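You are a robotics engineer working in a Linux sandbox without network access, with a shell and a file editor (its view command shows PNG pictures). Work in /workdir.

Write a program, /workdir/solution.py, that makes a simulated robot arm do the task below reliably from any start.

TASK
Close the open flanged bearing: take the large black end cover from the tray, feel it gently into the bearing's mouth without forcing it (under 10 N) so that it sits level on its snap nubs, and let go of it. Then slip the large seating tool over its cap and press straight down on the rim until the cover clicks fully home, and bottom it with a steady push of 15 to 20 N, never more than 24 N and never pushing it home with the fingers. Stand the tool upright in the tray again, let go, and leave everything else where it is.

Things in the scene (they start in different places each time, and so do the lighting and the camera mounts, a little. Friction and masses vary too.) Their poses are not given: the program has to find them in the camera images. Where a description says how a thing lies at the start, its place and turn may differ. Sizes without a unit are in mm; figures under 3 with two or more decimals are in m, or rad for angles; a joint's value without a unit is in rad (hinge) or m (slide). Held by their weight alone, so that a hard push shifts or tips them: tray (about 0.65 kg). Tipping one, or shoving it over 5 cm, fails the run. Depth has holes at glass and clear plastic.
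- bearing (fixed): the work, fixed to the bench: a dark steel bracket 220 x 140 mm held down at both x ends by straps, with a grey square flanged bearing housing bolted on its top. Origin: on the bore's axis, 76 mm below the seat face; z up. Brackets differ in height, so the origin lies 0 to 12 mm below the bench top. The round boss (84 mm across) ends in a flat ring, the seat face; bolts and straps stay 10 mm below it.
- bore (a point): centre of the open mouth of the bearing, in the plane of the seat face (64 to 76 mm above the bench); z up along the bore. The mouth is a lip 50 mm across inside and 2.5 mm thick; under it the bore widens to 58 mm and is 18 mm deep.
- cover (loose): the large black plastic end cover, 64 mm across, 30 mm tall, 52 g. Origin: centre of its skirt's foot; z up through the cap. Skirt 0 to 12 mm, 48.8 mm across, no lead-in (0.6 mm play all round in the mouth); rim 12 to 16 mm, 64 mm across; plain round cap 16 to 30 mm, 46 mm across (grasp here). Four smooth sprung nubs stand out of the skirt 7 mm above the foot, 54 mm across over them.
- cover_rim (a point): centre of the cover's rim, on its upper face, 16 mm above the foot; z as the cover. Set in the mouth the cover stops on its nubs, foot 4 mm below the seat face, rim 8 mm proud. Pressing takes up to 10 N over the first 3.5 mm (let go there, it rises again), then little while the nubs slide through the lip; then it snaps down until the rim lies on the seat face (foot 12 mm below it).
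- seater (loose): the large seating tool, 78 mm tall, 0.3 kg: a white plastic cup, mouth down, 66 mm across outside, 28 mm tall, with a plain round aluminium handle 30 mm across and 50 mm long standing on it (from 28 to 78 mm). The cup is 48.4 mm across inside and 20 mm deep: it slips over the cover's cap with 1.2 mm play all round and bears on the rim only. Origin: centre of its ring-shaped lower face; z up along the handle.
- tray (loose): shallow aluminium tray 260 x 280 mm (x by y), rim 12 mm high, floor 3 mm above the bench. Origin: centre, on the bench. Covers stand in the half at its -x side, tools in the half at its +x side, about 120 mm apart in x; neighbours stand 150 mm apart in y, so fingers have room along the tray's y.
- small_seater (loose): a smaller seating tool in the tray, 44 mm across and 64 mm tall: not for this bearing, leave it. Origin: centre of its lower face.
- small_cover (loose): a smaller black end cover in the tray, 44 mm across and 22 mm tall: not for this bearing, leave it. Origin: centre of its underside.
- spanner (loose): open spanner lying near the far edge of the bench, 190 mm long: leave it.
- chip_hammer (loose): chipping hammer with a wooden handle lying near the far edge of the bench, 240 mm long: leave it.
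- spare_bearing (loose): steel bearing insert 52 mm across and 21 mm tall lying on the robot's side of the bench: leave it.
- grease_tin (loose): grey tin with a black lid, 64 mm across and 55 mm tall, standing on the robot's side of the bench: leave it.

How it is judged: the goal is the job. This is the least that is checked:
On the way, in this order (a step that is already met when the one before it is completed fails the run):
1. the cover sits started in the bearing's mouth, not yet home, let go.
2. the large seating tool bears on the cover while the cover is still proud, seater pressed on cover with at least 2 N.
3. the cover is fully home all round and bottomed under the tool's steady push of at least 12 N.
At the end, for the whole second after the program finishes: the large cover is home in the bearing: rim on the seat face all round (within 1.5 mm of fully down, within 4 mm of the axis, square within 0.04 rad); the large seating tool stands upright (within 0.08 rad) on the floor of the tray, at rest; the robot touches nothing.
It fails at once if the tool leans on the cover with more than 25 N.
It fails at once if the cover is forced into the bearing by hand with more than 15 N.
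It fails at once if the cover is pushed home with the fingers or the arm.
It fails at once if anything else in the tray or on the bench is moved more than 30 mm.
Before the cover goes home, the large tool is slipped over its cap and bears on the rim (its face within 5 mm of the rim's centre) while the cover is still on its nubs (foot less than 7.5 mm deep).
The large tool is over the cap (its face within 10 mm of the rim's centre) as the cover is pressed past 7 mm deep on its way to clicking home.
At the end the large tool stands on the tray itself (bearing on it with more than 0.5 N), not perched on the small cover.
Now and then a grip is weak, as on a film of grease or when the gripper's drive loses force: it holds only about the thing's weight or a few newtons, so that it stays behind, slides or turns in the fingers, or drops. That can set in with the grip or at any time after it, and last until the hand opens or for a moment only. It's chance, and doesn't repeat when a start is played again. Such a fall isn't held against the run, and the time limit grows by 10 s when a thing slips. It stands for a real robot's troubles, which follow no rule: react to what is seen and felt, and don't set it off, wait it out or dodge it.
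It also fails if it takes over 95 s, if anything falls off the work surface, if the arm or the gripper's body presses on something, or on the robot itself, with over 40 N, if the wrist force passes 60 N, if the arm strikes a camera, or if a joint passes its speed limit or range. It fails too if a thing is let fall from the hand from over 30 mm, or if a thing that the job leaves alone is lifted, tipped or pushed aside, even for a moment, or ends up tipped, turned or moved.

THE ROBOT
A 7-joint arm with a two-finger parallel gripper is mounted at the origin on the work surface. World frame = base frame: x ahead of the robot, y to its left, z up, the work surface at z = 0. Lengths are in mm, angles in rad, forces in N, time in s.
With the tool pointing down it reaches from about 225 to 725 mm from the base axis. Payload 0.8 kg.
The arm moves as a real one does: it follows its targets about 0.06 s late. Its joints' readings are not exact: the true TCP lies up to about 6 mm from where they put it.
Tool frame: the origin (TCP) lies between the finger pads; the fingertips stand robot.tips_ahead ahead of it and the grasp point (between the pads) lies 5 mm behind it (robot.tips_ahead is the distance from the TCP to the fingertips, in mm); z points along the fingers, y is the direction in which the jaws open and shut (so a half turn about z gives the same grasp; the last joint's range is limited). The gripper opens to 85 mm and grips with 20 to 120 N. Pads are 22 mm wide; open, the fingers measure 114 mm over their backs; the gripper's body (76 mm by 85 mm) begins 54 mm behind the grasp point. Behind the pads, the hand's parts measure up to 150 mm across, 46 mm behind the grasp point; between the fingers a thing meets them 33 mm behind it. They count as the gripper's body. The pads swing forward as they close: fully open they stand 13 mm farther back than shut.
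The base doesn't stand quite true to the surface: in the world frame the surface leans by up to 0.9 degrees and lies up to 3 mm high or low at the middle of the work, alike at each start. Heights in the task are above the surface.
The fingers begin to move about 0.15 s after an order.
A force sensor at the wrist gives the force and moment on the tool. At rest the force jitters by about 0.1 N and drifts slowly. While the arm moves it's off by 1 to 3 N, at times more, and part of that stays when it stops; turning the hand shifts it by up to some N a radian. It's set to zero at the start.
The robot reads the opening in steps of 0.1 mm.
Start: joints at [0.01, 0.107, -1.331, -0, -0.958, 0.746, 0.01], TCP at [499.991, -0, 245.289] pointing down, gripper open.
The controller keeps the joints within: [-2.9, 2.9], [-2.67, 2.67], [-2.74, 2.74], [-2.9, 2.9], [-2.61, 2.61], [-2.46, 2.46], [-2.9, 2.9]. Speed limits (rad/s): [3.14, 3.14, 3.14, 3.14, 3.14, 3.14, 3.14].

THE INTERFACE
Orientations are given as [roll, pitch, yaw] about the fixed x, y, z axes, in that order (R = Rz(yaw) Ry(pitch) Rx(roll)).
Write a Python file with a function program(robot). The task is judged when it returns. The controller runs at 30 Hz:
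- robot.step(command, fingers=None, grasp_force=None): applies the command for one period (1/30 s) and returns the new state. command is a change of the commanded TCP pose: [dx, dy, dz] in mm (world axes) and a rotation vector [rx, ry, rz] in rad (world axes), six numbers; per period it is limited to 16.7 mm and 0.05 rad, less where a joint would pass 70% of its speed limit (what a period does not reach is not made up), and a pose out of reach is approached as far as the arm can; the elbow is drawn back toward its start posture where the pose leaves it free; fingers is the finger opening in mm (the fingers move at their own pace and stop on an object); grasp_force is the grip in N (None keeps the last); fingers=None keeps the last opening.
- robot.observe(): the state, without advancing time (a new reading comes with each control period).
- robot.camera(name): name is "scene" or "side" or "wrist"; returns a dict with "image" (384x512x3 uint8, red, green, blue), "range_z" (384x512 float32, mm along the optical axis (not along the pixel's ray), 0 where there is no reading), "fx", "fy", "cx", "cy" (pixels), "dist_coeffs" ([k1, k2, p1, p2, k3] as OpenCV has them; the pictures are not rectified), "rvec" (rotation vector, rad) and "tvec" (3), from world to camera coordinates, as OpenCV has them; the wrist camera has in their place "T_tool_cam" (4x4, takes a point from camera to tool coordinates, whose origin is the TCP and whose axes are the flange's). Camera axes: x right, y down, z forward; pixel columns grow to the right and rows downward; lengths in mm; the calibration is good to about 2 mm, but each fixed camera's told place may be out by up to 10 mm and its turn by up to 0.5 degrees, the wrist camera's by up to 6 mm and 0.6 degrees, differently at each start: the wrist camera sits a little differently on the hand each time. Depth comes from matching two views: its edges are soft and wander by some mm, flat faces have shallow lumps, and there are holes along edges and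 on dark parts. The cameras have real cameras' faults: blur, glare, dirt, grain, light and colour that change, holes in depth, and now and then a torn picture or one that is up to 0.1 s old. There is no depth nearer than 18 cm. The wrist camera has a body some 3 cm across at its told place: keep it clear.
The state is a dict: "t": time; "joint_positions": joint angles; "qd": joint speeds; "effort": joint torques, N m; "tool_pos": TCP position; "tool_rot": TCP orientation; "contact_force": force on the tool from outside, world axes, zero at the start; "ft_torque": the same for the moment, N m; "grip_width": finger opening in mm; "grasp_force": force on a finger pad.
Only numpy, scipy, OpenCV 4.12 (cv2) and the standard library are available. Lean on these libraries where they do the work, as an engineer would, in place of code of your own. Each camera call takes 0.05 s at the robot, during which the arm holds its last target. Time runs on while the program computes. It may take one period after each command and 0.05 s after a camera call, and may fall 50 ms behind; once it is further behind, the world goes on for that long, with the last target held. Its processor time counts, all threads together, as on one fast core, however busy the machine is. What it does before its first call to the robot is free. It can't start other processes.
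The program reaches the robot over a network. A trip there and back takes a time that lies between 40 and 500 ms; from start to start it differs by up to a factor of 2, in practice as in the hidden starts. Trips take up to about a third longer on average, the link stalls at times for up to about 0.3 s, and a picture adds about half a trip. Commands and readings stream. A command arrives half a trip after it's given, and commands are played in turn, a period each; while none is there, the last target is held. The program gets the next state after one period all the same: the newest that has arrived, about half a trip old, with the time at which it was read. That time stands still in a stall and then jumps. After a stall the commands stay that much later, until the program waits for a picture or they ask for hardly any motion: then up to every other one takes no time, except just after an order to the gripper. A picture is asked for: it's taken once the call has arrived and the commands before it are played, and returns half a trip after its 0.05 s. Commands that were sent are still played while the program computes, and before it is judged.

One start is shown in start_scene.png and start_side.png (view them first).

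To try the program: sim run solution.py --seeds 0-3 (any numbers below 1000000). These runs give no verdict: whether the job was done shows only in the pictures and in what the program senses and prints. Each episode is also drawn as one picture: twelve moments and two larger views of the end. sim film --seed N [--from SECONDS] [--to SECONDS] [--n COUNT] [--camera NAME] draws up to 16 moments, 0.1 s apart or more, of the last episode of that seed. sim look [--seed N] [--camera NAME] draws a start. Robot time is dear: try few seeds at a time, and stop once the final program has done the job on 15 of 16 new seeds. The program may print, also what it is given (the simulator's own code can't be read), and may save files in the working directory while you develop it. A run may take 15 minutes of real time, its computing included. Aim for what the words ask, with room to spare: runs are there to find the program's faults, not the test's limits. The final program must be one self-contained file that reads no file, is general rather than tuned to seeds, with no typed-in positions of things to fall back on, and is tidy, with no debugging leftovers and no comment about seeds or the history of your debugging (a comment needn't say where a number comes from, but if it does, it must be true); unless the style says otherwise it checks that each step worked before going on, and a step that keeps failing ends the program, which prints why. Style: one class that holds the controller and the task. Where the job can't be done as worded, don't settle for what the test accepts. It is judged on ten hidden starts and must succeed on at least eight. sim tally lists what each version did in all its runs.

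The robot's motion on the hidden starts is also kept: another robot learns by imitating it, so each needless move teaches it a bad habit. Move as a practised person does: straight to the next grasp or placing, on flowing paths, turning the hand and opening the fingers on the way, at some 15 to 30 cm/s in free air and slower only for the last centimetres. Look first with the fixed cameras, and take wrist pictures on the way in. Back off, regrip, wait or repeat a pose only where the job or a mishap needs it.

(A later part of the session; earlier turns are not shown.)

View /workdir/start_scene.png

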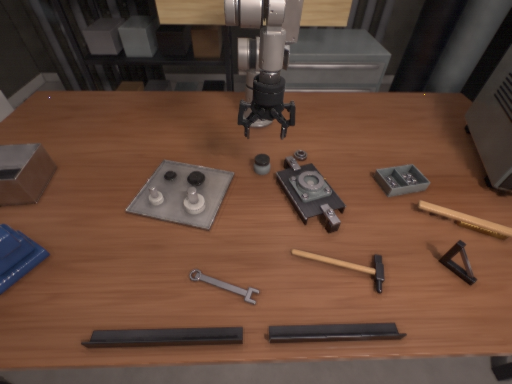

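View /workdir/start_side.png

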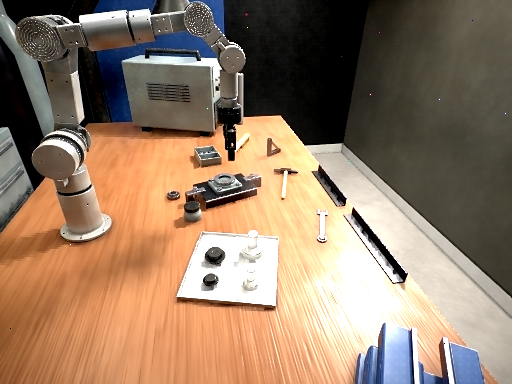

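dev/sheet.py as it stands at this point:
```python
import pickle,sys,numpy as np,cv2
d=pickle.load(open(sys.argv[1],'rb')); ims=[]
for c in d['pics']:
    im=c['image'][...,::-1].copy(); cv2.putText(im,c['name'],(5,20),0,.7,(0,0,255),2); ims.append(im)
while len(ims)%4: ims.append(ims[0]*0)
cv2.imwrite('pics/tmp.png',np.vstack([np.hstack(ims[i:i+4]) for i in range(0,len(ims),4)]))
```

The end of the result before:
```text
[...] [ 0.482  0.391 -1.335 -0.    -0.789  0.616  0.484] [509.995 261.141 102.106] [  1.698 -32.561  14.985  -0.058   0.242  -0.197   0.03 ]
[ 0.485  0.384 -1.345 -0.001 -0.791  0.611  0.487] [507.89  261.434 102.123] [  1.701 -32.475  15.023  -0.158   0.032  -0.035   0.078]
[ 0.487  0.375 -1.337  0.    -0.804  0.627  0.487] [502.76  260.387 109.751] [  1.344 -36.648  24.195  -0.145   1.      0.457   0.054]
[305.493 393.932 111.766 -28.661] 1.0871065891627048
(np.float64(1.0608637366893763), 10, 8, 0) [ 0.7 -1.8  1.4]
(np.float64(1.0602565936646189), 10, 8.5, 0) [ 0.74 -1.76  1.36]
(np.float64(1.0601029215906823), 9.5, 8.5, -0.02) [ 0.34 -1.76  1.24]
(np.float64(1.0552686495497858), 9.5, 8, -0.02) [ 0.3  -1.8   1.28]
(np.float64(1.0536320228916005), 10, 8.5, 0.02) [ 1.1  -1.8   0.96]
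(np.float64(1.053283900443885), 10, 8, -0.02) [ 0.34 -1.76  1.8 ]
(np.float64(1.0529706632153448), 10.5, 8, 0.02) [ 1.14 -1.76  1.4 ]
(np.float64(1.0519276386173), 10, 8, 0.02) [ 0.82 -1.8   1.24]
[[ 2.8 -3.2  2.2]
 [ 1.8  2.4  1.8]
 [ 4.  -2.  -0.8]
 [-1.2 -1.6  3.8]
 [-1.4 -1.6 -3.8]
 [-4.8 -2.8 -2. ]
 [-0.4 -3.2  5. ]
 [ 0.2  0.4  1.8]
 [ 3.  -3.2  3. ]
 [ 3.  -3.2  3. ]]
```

```bash
cd /workdir; cat > solution.py <<'EOF'
"""Close the flanged bearing: start the cover in its mouth, press it home with the
seating tool, and stand the tool back in the tray.

Units: mm, rad, N, s.  A hand pose is [x, y, z, lean_x, lean_y, yaw]: the TCP, a small
rotation vector that leans the hand away from straight down, and its turn.
"""
from collections import deque

import cv2
import numpy as np
from scipy.optimize import least_squares
from scipy.spatial import ConvexHull
from scipy.spatial.transform import Rotation

cv2.setNumThreads(1)

DT = 1 / 30
START_POSE = (499.991, 0.0, 245.289, 0.0, 0.0, 0.0)
UP = np.array([0.0, 0.0, 1.0])

PROFILES = {
    "bore": [(0, 17, 35, 66), (28, 39, 60, 80), (50, 64, 25, 66)],
    "cover": [(0, 19, 26, 39), (26, 30, 10, 30), (38, 48, -90, 12)],
    "seater": [(0, 11, 68, 88), (21, 30, 24, 42), (39, 48, -90, 12)],
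}
TOP_FACE = {"bore": (28, 39), "cover": (0, 19), "seater": (0, 12)}
EDGES = {
    "bore": [(0, 25, -1), (0, 42, 1)],
    "cover": [(0, 23, 1), (14, 32, 1)],
    "seater": [(0, 15, 1), (50, 33, 1)],
}
HEIGHT = {"bore": 70.0, "cover": 30.0, "seater": 78.0}
GRIP_HEIGHT = {"cover": 30.5, "seater": 58.0}
GRIP_WIDTH = {"cover": 46.0, "seater": 30.0}
GRIP_FORCE = {"cover": 60.0, "seater": 80.0}
OUTLINE = {"cover": (32.0, 12.5), "seater": (33.0, 1.0)}

MAP_LOW, MAP_HIGH, MAP_CELL = np.array([160.0, -520.0]), np.array([800.0, 520.0]), 4.0
FAST, NEAR = 270.0, 90.0
LOOK_BACK, LOOK_UP = 30.0, 70.0
FEEL_FORCE, PRESS_FORCE = 3.0, 17.5
STIFFNESS = 6.0


class BearingCloser:
    def __init__(self, robot):
        self.robot = robot
        self.state = robot.observe()
        self.pose = np.array(START_POSE)
        self.recent = deque([self.state], maxlen=6)
        self.sinking = deque([0.0], maxlen=7)
        self.zero = np.zeros(3)
        self.rays = {}
        self.camera_shift = np.zeros(3)
        self.pad_views = []
        self.held = None
        self.place = {}
        self.home = {}

    # ---------------------------------------------------------------- motion

    @staticmethod
    def turn(pose):
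        return Rotation.from_rotvec([*pose[3:5], 0]) * Rotation.from_euler("z", pose[5])

    def pose_over(self, point, height, yaw, back=0.0, lean=None):
        pose = np.r_[point, self.lean if lean is None else lean, yaw]
        pose[:3] += self.turn(pose).apply([-back, 0, height])
        return pose

    def hand(self):
        return Rotation.from_euler("xyz", self.state["tool_rot"]), np.array(self.state["tool_pos"])

    def foot(self):
        rotation, tcp = self.hand()
        return tcp + rotation.apply([0, 0, self.hang])

    def step(self, pose=None, fingers=None, grip=None):
        pose = self.pose if pose is None else np.array(pose, float)
        spin = (self.turn(pose) * self.turn(self.pose).inv()).as_rotvec()
        self.sinking.append(self.pose[2] - pose[2])
        self.state = self.robot.step([*(pose[:3] - self.pose[:3]), *spin], fingers, grip)
        self.recent.append(self.state)
        self.pose = pose
        if self.held and self.state["grip_width"] < GRIP_WIDTH[self.held] - 7:
            print(f"the {self.held} slipped out of the fingers")
            self.place[self.held] = None
            self.lost_at = np.array(self.state["tool_pos"])
            self.held = None

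    def stalled(self):
        return self.recent[-1]["t"] <= self.recent[-2]["t"]

    def load(self):
        return self.state["contact_force"][2] - self.zero[2]

    def move(self, legs, fingers=None):
        poses, times = [self.pose], [0.0]
        for pose, speed in legs:
            change = pose - poses[-1]
            times.append(times[-1] + max(np.linalg.norm(change[:3]) / speed,
                                         np.linalg.norm(change[3:]) / 1.2, 1e-3))
            poses.append(pose)
        kernel = np.convolve(np.ones(7), np.ones(7)) / 49
        ticks = DT * np.arange(2 - len(kernel), np.ceil(times[-1] / DT) + len(kernel))
        path = np.stack([np.convolve(np.interp(ticks, times, column), kernel, "valid")
                         for column in np.transpose(poses)], axis=1)
        carried = self.held
        for pose in path:
            before = self.pose
            self.step(pose, fingers)
            if self.held != carried:
                for share in np.linspace(0.85, 0, 7):
                    self.step(self.pose + share * (pose - before))
                return False
        return True

    def arc(self, goal, lift=0.0):
        below, margin = (self.hang, 35.0 if self.held == "seater" else 20.0) if self.held else (14.0, 20.0)
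        start = self.pose.copy()
        span = max(np.linalg.norm(goal[:2] - start[:2]), 1.0)
        shares = np.linspace(0, 1, 25)
        track = start + shares[:, None] * (goal - start)
        xy, height = self.obstacles()
        near = np.linalg.norm(track[:, None, :2] - xy, axis=2) < 70
        needed = self.bench(track) + (near * height).max(axis=1, initial=0) + below + margin
        needed[0] = max(needed[0], start[2] + lift)
        track[:, 2] = np.maximum(needed, track[:, 2])
        outline = np.vstack([np.c_[shares * span, track[:, 2]], [span / 2, -1000]])
        corners = sorted(ConvexHull(outline).vertices)[:-1]
        return [(track[i], FAST) for i in corners] + [(goal, FAST)]

    def settle(self):
        for count in range(40):
            self.step()
            spread = np.ptp([s["tool_pos"] for s in list(self.recent)[-4:]], axis=0).max()
            near = np.linalg.norm(self.state["tool_pos"] - self.pose[:3]) < 2
            if count >= 4 and spread < 0.5 and near and not self.stalled():
                break

    def tare(self):
        self.zero = np.mean([s["contact_force"] for s in self.recent], axis=0)

    def sink(self, force, speed):
        if self.stalled():
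            return 0.0
        if self.load() < 1.0:
            return speed * DT
        to_go = (force - self.load()) / STIFFNESS - sum(self.sinking)
        return float(np.clip(0.3 * to_go, -speed * DT, speed * DT))

    # ---------------------------------------------------------------- vision

    def picture(self, name):
        view = dict(self.robot.camera(name))
        self.state = self.robot.observe()
        if name not in self.rays:
            matrix = np.array([[view["fx"], 0, view["cx"]], [0, view["fy"], view["cy"]], [0, 0, 1]])
            rows, cols = np.indices(view["range_z"].shape, dtype=np.float32)
            flat = cv2.undistortPoints(np.dstack([cols, rows]).reshape(-1, 1, 2), matrix,
                                       np.asarray(view["dist_coeffs"], float))
            self.rays[name] = np.c_[flat[:, 0], np.ones(len(flat), np.float32)]
        depth = view["range_z"].ravel()
        view["points"] = self.rays[name][depth > 0] * depth[depth > 0, None]
        view["hand"] = self.hand()
        view["opening"] = self.state["grip_width"]
        return view

    def cloud(self, view):
        if "rvec" in view:
            points = (view["points"] - view["tvec"]) @ Rotation.from_rotvec(view["rvec"]).as_matrix()
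        else:
            (rotation, tcp), mount = view["hand"], np.asarray(view["T_tool_cam"])
            points = (view["points"] @ (rotation.as_matrix() @ mount[:3, :3]).T
                      + tcp + rotation.apply(mount[:3, 3] + self.camera_shift))
        inside = (points[:, :2] > MAP_LOW).all(1) & (points[:, :2] < MAP_HIGH).all(1)
        return points[inside]

    @staticmethod
    def fit_plane(points, level, bands):
        points = points[::max(1, len(points) // 4000)]
        terms = np.c_[points[:, :2], np.ones(len(points))]
        plane = np.array([0.0, 0.0, level])
        for band in bands:
            close = abs(points[:, 2] - terms @ plane) < band
            if close.sum() < 20:
                break
            plane = np.linalg.lstsq(terms[close], points[close, 2], rcond=None)[0]
        return plane

    def bench(self, points, plane=None):
        plane = self.plane if plane is None else plane
        return points[..., :2] @ plane[:2] + plane[2]

    def height_map(self, points, low, high, cell, plane=None):
        shape = np.ceil((high - low) / cell).astype(int)
        index = np.floor((points[:, :2] - low) / cell).astype(int)
        height = (points[:, 2] - self.bench(points, plane)).astype(np.float32)
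        keep = (index >= 0).all(1) & (index < shape).all(1) & (height < 175)
        grid = np.full(shape.prod(), -99, np.float32)
        np.maximum.at(grid, index[keep] @ [shape[1], 1], height[keep])
        return grid.reshape(shape)

    @staticmethod
    def match(grid, name, cell, base=0.0):
        seen = (grid > -99).astype(np.float32)
        score = 1.0
        for inner, outer, low, high in PROFILES[name]:
            span = cell * np.arange(-int(outer / cell), int(outer / cell) + 1)
            radius = np.hypot(*np.meshgrid(span, span))
            ring = ((radius >= inner) & (radius <= outer)).astype(np.float32)
            fits = seen * ((grid > base + low) & (grid < base + high))
            fitting, visible = (cv2.filter2D(cells, -1, ring / ring.sum(), borderType=cv2.BORDER_CONSTANT)
                                for cells in (fits, seen))
            score = score * (fitting + 0.01) / (visible + 0.06)
        return score

    @staticmethod
    def peak(score, low, cell):
        index = np.unravel_index(score.argmax(), score.shape)
        return low + (np.array(index) + 0.5) * cell, score.max()

    def fixed_maps(self):
        grids, planes = [], []
        for name in ("scene", "side"):
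            points = self.cloud(self.picture(name))
            planes.append(self.fit_plane(points, 0.0, (25, 10, 5, 3)))
            grids.append(self.height_map(points, MAP_LOW, MAP_HIGH, MAP_CELL, planes[-1]))
        return grids, planes

    def spot(self, grids, name):
        scores = [cv2.dilate(self.match(grid, name, MAP_CELL), np.ones((3, 3))) for grid in grids]
        xy, score = self.peak(cv2.GaussianBlur(np.mean(scores, axis=0), (0, 0), 1.2), MAP_LOW, MAP_CELL)
        return np.r_[xy, self.bench(xy) + HEIGHT[name] + 3] if score > 0.25 else None

    def survey(self):
        grids, planes = self.fixed_maps()
        view = self.picture("wrist")
        self.calibrate(view)
        points = self.cloud(view)
        planes.append(self.fit_plane(points, 0.0, (25, 8, 4, 2)))
        slope, middle = np.mean(planes, axis=0)[:2], points.mean(axis=0)
        self.plane = np.r_[slope, self.bench(middle, planes[-1]) - slope @ middle[:2]]
        self.lean = np.array([slope[1], -slope[0]])
        relief = cv2.medianBlur(np.maximum(*grids), 3)
        cells = np.argwhere((relief > 14) & (relief < 100))
        self.relief = MAP_LOW + (cells + 0.5) * MAP_CELL, relief[tuple(cells.T)]
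        for name in PROFILES:
            self.place[name] = self.home[name] = self.spot(grids, name)
        return all(place is not None for place in self.place.values())

    def obstacles(self):
        return self.relief

    def clear_from_map(self, point):
        xy, height = self.relief
        other = np.linalg.norm(xy - point[:2], axis=1) > 50
        self.relief = xy[other], height[other]

    def edge_strength(self, view, points, tangents, shifts):
        if "gradient" not in view:
            tone = np.sqrt(cv2.GaussianBlur(cv2.medianBlur(view["image"], 3).astype(np.float32), (0, 0), 1) + 4)
            view["gradient"] = [cv2.Sobel(tone, -1, *order, scale=1 / 8) for order in ((1, 0), (0, 1))]
        mount = np.asarray(view["T_tool_cam"])

        def project(tool_points):
            seen = (tool_points - mount[:3, 3]) @ mount[:3, :3]
            return (seen[..., :2] / seen[..., 2:] * [view["fx"], view["fy"]]
                    + [view["cx"], view["cy"]]).astype(np.float32)

        along = project(points + tangents) - project(points)
        along /= np.linalg.norm(along, axis=1, keepdims=True)
        pixels = project(points + shifts[:, None])
        gx, gy = (cv2.remap(part, pixels, None, cv2.INTER_LINEAR) for part in view["gradient"])
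        across = gx * along[:, 1, None] - gy * along[:, 0, None]
        return np.sqrt(np.linalg.norm(across, axis=2)).mean(axis=1)

    def calibrate(self, view):
        self.pad_views.append(view)
        tip, half, inner = self.robot.tips_ahead - 13, 10.3, view["opening"] / 2
        outer = inner + 8
        lines = [((half, inner + 1.5, tip), (half, outer - 1, tip), 8),
                 ((half - 4, inner, tip), (4 - half, inner, tip), 10),
                 ((-half, inner, tip - 4), (-half, inner, tip - 26), 10),
                 ((half, outer, tip - 2), (half, outer, tip - 10), 5)]
        points = np.vstack([np.linspace(*line) * [1, side, 1] for line in lines for side in (-1, 1)])
        tangents = np.vstack([np.gradient(np.linspace(*line), axis=0) * [1, side, 1]
                              for line in lines for side in (-1, 1)])
        shift = np.zeros(3)
        for reach, count in ((8.0, 17), (1.2, 11)):
            span = np.linspace(-reach, reach, count)
            shifts = shift + np.stack(np.meshgrid(span, span, span), axis=-1).reshape(-1, 3)
            strength = sum(self.edge_strength(v, points, tangents, -shifts) for v in self.pad_views)
            shift = shifts[strength.argmax()]
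        self.camera_shift = shift

    def slide_in_hand(self, view):
        radius, level = OUTLINE[self.held]
        angle = np.linspace(-0.95, 0.95, 50)
        points = np.c_[radius * np.cos(angle), radius * np.sin(angle), np.full(50, self.hang - level)]
        tangents = np.c_[-np.sin(angle), np.cos(angle), np.zeros(50)]
        slides = np.arange(-10, 35, 0.5)
        strength = self.edge_strength(view, points - self.camera_shift, tangents, slides[:, None] * UP)
        print("in hand", slides[strength.argmax()], strength.max(), np.median(strength))
        return 0.0

    def measure(self, points, name, guess):
        low = guess[:2] - 90
        points = points[(abs(points[:, :2] - guess[:2]) < 90).all(1)]
        base = 0.0 if name == "bore" else guess[2] - self.bench(guess) - HEIGHT[name] - 3
        score = self.match(self.height_map(points, low, low + 180, 2.0), name, 2.0, base)
        xy, fit = self.peak(cv2.GaussianBlur(score, (0, 0), 1.5), low, 2.0)
        radius = np.linalg.norm(points[:, :2] - xy, axis=1)
        face = points[(radius >= TOP_FACE[name][0]) & (radius < TOP_FACE[name][1])]
        if fit < 0.3 or len(face) < 100:
            return None
        plane = self.fit_plane(face, np.median(face[:, 2]), (4, 2, 1))
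        lean = np.array([plane[1], -plane[0]])
        top = np.r_[xy, self.bench(xy, plane)]
        frame = Rotation.from_rotvec([*(lean if np.linalg.norm(lean - self.lean) > 0.04 else self.lean), 0])
        local = (points[radius < 52] - top) @ frame.as_matrix()
        centre = np.zeros(2)
        for _ in range(2):
            rims = [self.rim_points(local, centre, *edge) for edge in EDGES[name]]
            rim = np.vstack(rims)
            which = np.repeat([0, 1], [len(r) for r in rims])
            nominal = np.array([edge[1] for edge in EDGES[name]])[which]
            if len(rim) < 24:
                return None
            result = least_squares(
                lambda x: np.r_[np.linalg.norm(rim - x[:2], axis=1) - nominal - x[2:][which], x[2:]],
                np.r_[centre, 0, 0], loss="cauchy", f_scale=0.3)
            centre = result.x[:2]
        good = np.sum(abs(result.fun) < 0.6)
        top += frame.apply([*centre, 0])
        print(name, "fit", round(float(fit), 2), "good", good, len(rim), top.round(2), "bias", result.x[2:].round(2), "lean", (lean - self.lean).round(3))
        if good < 30:
            return None
        return top, lean

    @staticmethod
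    def rim_points(local, centre, depth, radius, side):
        offset = local[abs(local[:, 2] + depth) < 1.5, :2] - centre
        beyond = side * (np.linalg.norm(offset, axis=1) - radius)
        offset, beyond = offset[abs(beyond) < 4], beyond[abs(beyond) < 4]
        sector = np.floor(np.arctan2(offset[:, 1], offset[:, 0]) * 24 / np.pi)
        order = np.argsort(-beyond)
        return centre + offset[order[np.unique(sector[order], return_index=True)[1]]]

    def look(self, name, guess, yaw, height, lift=0.0, fingers=None):
        if not self.move(self.arc(self.pose_over(guess, height, yaw, LOOK_BACK), lift), fingers):
            return None
        self.settle()
        self.tare()
        for _ in range(3):
            self.view = self.picture("wrist")
            if len(self.pad_views) < 2 and self.view["opening"] > 84:
                self.calibrate(self.view)
            found = self.measure(self.cloud(self.view), name, guess)
            if found:
                return found
        return None

    # ---------------------------------------------------------------- handling

    def roomiest_yaw(self, name, top):
        xy, height = self.obstacles()
        tips = top[2] - self.bench(top) - HEIGHT[name] + GRIP_HEIGHT[name] - 14
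        keep = (np.linalg.norm(xy - top[:2], axis=1) < 130) & (height > tips - 6)
        offset, above = xy[keep] - top[:2], height[keep] - tips
        long_half = np.interp(above, [15, 50], [GRIP_WIDTH[name] / 2 + 24, 72])
        wide_half = np.interp(above, [20, 65], [13, 40])
        yaws = np.linspace(-1.5, 1.5, 31)
        merit = []
        for yaw in yaws:
            wide, long = abs(offset @ Rotation.from_euler("z", yaw).as_matrix()[:2, :2]).T
            gap = np.hypot(np.maximum(wide - wide_half, 0), np.maximum(long - long_half, 0))
            merit.append(gap.min(initial=25) - 0.05 * np.sum(gap == 0) - 8 * abs(yaw - self.pose[5]))
        return yaws[np.argmax(merit)]

    def pick(self, name):
        guess = self.place[name]
        self.clear_from_map(guess)
        yaw = self.roomiest_yaw(name, guess)
        opening = GRIP_WIDTH[name] + 18
        found = self.look(name, guess, yaw, LOOK_UP, fingers=opening if len(self.pad_views) > 1 else 85)
        if not found:
            return False
        top, lean = found
        self.place[name] = top
        height = GRIP_HEIGHT[name] - HEIGHT[name]
        self.move([(self.pose_over(top, 25, yaw), FAST), (self.pose_over(top, height, yaw), NEAR)], opening)
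        self.step()
        self.step()
        for width in np.linspace(opening, GRIP_WIDTH[name] - 12, 12):
            self.step(fingers=width, grip=GRIP_FORCE[name])
        for _ in range(30):
            self.step()
            if np.ptp([s["grip_width"] for s in list(self.recent)[-3:]]) < 0.2 and self.state["grasp_force"] > 1:
                break
        if abs(self.state["grip_width"] - GRIP_WIDTH[name] + 2) > 3:
            return False
        self.held, self.hang = name, GRIP_HEIGHT[name]
        self.home[name] = top - HEIGHT[name] * UP
        return True

    def release(self):
        name, self.held = self.held, None
        for _ in range(30):
            self.step(fingers=GRIP_WIDTH[name] + 18)
            if self.state["grip_width"] > GRIP_WIDTH[name] + 6:
                return True
        return False

    def feel_in(self, entry, yaw, side, offset, tilt):
        ahead = np.array([np.cos(yaw), np.sin(yaw), 0])
        tipping = np.cross(UP, ahead)[:2]
        shift, rise, calm = -offset, 4.5, 0

        def pose():
            return self.pose_over(entry + side * shift * ahead + rise * UP, self.hang, yaw,
                                  lean=self.lean + tilt * tipping)

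        if not self.move([(pose() + np.r_[10 * UP, 0, 0, 0], FAST), (pose(), NEAR / 2)]):
            return None
        dip = 24.4 * tilt
        for _ in range(200):
            depth = entry[2] - self.foot()[2]
            entered = depth > dip + 0.5
            if entered:
                shift -= np.clip(shift, -0.15, 0.15)
            elif self.load() > 1.0 and depth > -dip - 1 and tilt > 0:
                shift += 0.15
            if entered or shift > offset + 2.5:
                tilt = max(0.0, tilt - 0.005)
            rise -= self.sink(FEEL_FORCE, 12.0 if side < 0 and entered and depth < 10 else 5.0)
            self.step(pose())
            calm = calm + 1 if tilt == 0 and self.load() > FEEL_FORCE - 1 else 0
            if calm >= 5 or not self.held:
                break
        print("feel", depth, shift, self.foot() - entry, self.load())
        return depth

    def unload(self):
        rest = self.pose.copy()
        rest[:3] = self.state["tool_pos"]
        for pose in np.linspace(self.pose, rest, 6)[1:]:
            self.step(pose)

    # ---------------------------------------------------------------- the job

    def start_cover(self):
        if not self.pick("cover"):
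            return False
        yaw = self.pose[5]
        found = self.look("bore", self.place["bore"], yaw, LOOK_UP + self.hang, lift=25)
        if not found:
            return False
        self.place["bore"] = bore = found[0]
        self.slide_in_hand(self.view)
        self.feel_in(bore, yaw, 1, 1.2, 0.06)
        felt = self.foot()
        self.unload()
        self.release()
        top, lean = self.look("cover", bore + 26 * UP, yaw, LOOK_UP, lift=20)
        print("seated", top - bore, top - felt)
        self.place["cover"] = np.r_[(top[:2] + felt[:2]) / 2, top[2]]
        self.bearing_yaw = yaw
        xy, height = self.relief
        self.relief = np.vstack([xy, top[:2]]), np.r_[height, top[2] - self.bench(top)]
        return True

    def press_home(self):
        if not self.pick("seater"):
            return False
        cap, yaw = self.place["cover"], self.bearing_yaw
        self.move(self.arc(self.pose_over(cap, self.hang + 36, yaw), 25))
        self.settle()
        self.tare()
        self.slide_in_hand(self.picture("wrist"))
        depth = self.feel_in(cap, yaw, -1, 0.8, 0.05)
        if depth < 10:
            return False
        steady = 0
        for _ in range(200):
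            self.step(self.pose - np.r_[self.sink(PRESS_FORCE, 7.0) * UP, 0, 0, 0])
            steady = steady + 1 if abs(self.load() - PRESS_FORCE) < 2 else 0
            if steady > 24:
                break
        print("pressed", self.foot() - self.place["bore"], self.load())
        return True

    def put_back(self):
        spot, yaw = self.home["seater"], self.pose[5]
        self.move(self.arc(self.pose_over(spot, self.hang + 40, yaw), 30))
        self.settle()
        self.tare()
        self.slide_in_hand(self.picture("wrist"))
        self.move([(self.pose_over(spot, self.hang + 3, yaw), NEAR)])
        for _ in range(90):
            self.step(self.pose - np.r_[self.sink(4.0, 8.0) * UP, 0, 0, 0])
            if self.load() > 2:
                break
        print("down", self.foot() - spot)
        self.release()
        self.look("seater", spot + 78 * UP, yaw, LOOK_UP, lift=45)
        return True

    def run(self):
        for step in (self.survey, self.start_cover, self.press_home, self.put_back):
            if not step():
                print("failed", step.__name__)
                return


def program(robot):
    BearingCloser(robot).run()
EOF
cat > dev/tail.py <<'EOF'


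import pickle as _pk, sys as _sys, time as _time
class _Spy:
    def __init__(s,r): s.r=r; s.tips_ahead=r.tips_ahead; s.log=[]; s.pics=[]; s.c=None
    def observe(s): return s.r.observe()
    def tag(s):
        f=_sys._getframe(2); names=[]
        while f and len(names)<6: names.append(f.f_code.co_name); f=f.f_back
        names=[n for n in names if n not in('step','picture','attempt','run','program','<lambda>')]
        return '<'.join(names[:2])
    def step(s,cmd,f=None,g=None):
        st=s.r.step(cmd,f,g); s.log.append(dict(st,cmd=s.c.pose[:3]+cmd[:3],tag=s.tag(),zero=s.c.zero,held=s.c.held)); return st
    def camera(s,n):
        c=s.r.camera(n); st=s.r.observe(); s.pics.append(dict(c,cam=n,name='%s %.1f %s'%(n,st['t'],s.tag()),st=st,shift=s.c.camera_shift,held=s.c.held,plane=getattr(s.c,'plane',None))); return c
def program(robot):
    spy=_Spy(robot); spy.c=BearingCloser(spy)
    np.set_printoptions(precision=2,suppress=True,linewidth=200)
    #HOOK
    try: spy.c.run()
    finally: _pk.dump(dict(log=spy.log,pics=spy.pics),open('/workdir/dev/data/last_%d.pkl'%(_time.time()*1000),'wb'))
EOF
cat > dev/go.sh <<'EOF'
#!/bin/bash
cd /workdir; cat solution.py dev/tail.py > dev/logged.py
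for s in "$@"; do sim run dev/logged.py --seeds $s-$s | grep -v '^1 run'; mv dev/data/last_*.pkl dev/data/run$s.pkl; done
EOF
chmod +x dev/go.sh; dev/go.sh 0; python3 dev/sheet.py dev/data/run0.pkl; python3 dev/plot.py dev/data/run0.pkl
```

View /workdir/pics/tmp.png

View /workdir/pics/tmp2.png

```text
seed 0: ran (33.93 s, 0.47 s of it while the program computed)
  peaks (forces smoothed over 0.04 s; joint_speed as a share of its limit): {'wrist_N': 14.01, 'joint_speed': 0.24}
  printed:
    cover fit 0.71 good 97 96 [456.78 -66.38  37.51] bias [-0.4  -0.46] lean [ 0.01 -0.01]
    bore fit 0.82 good 84 87 [505.02 260.52  71.11] bias [ 0.16 -0.65] lean [ 0.01 -0.01]
    in hand -2.5 1.3436077 0.37405682
    feel 2.04510203354846 4.800000000000001 [ 1.86 -1.03 -2.09] 2.5169688229444453
    cover fit 0.72 good 93 96 [504.99 259.48  96.63] bias [-0.26 -0.39] lean [-0.01 -0.  ]
    seated [-0.03 -1.04 25.52] [-1.89 -0.01 27.61]
    seater fit 0.76 good 72 84 [ 554.29 -134.92   86.09] bias [-0.98 -0.95] lean [ 0.   -0.02]
    in hand -1.0 1.1931417 0.5840694
    feel 13.117795554840228 0.0 [  0.17   0.2  -13.12] 2.9782806363493988
    pressed [ 2.07 -1.06  5.23] 16.77220134057527
    in hand -2.5 0.7382115 0.3289429
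    down [ 0.3  -0.24  0.86]
    seater fit 0.75 good 79 82 [ 553.4  -134.41   85.29] bias [-0.88 -1.03] lean [-0.   -0.01]
seed 0 drawn, picture: /workdir/pics/film_10_0.png
```

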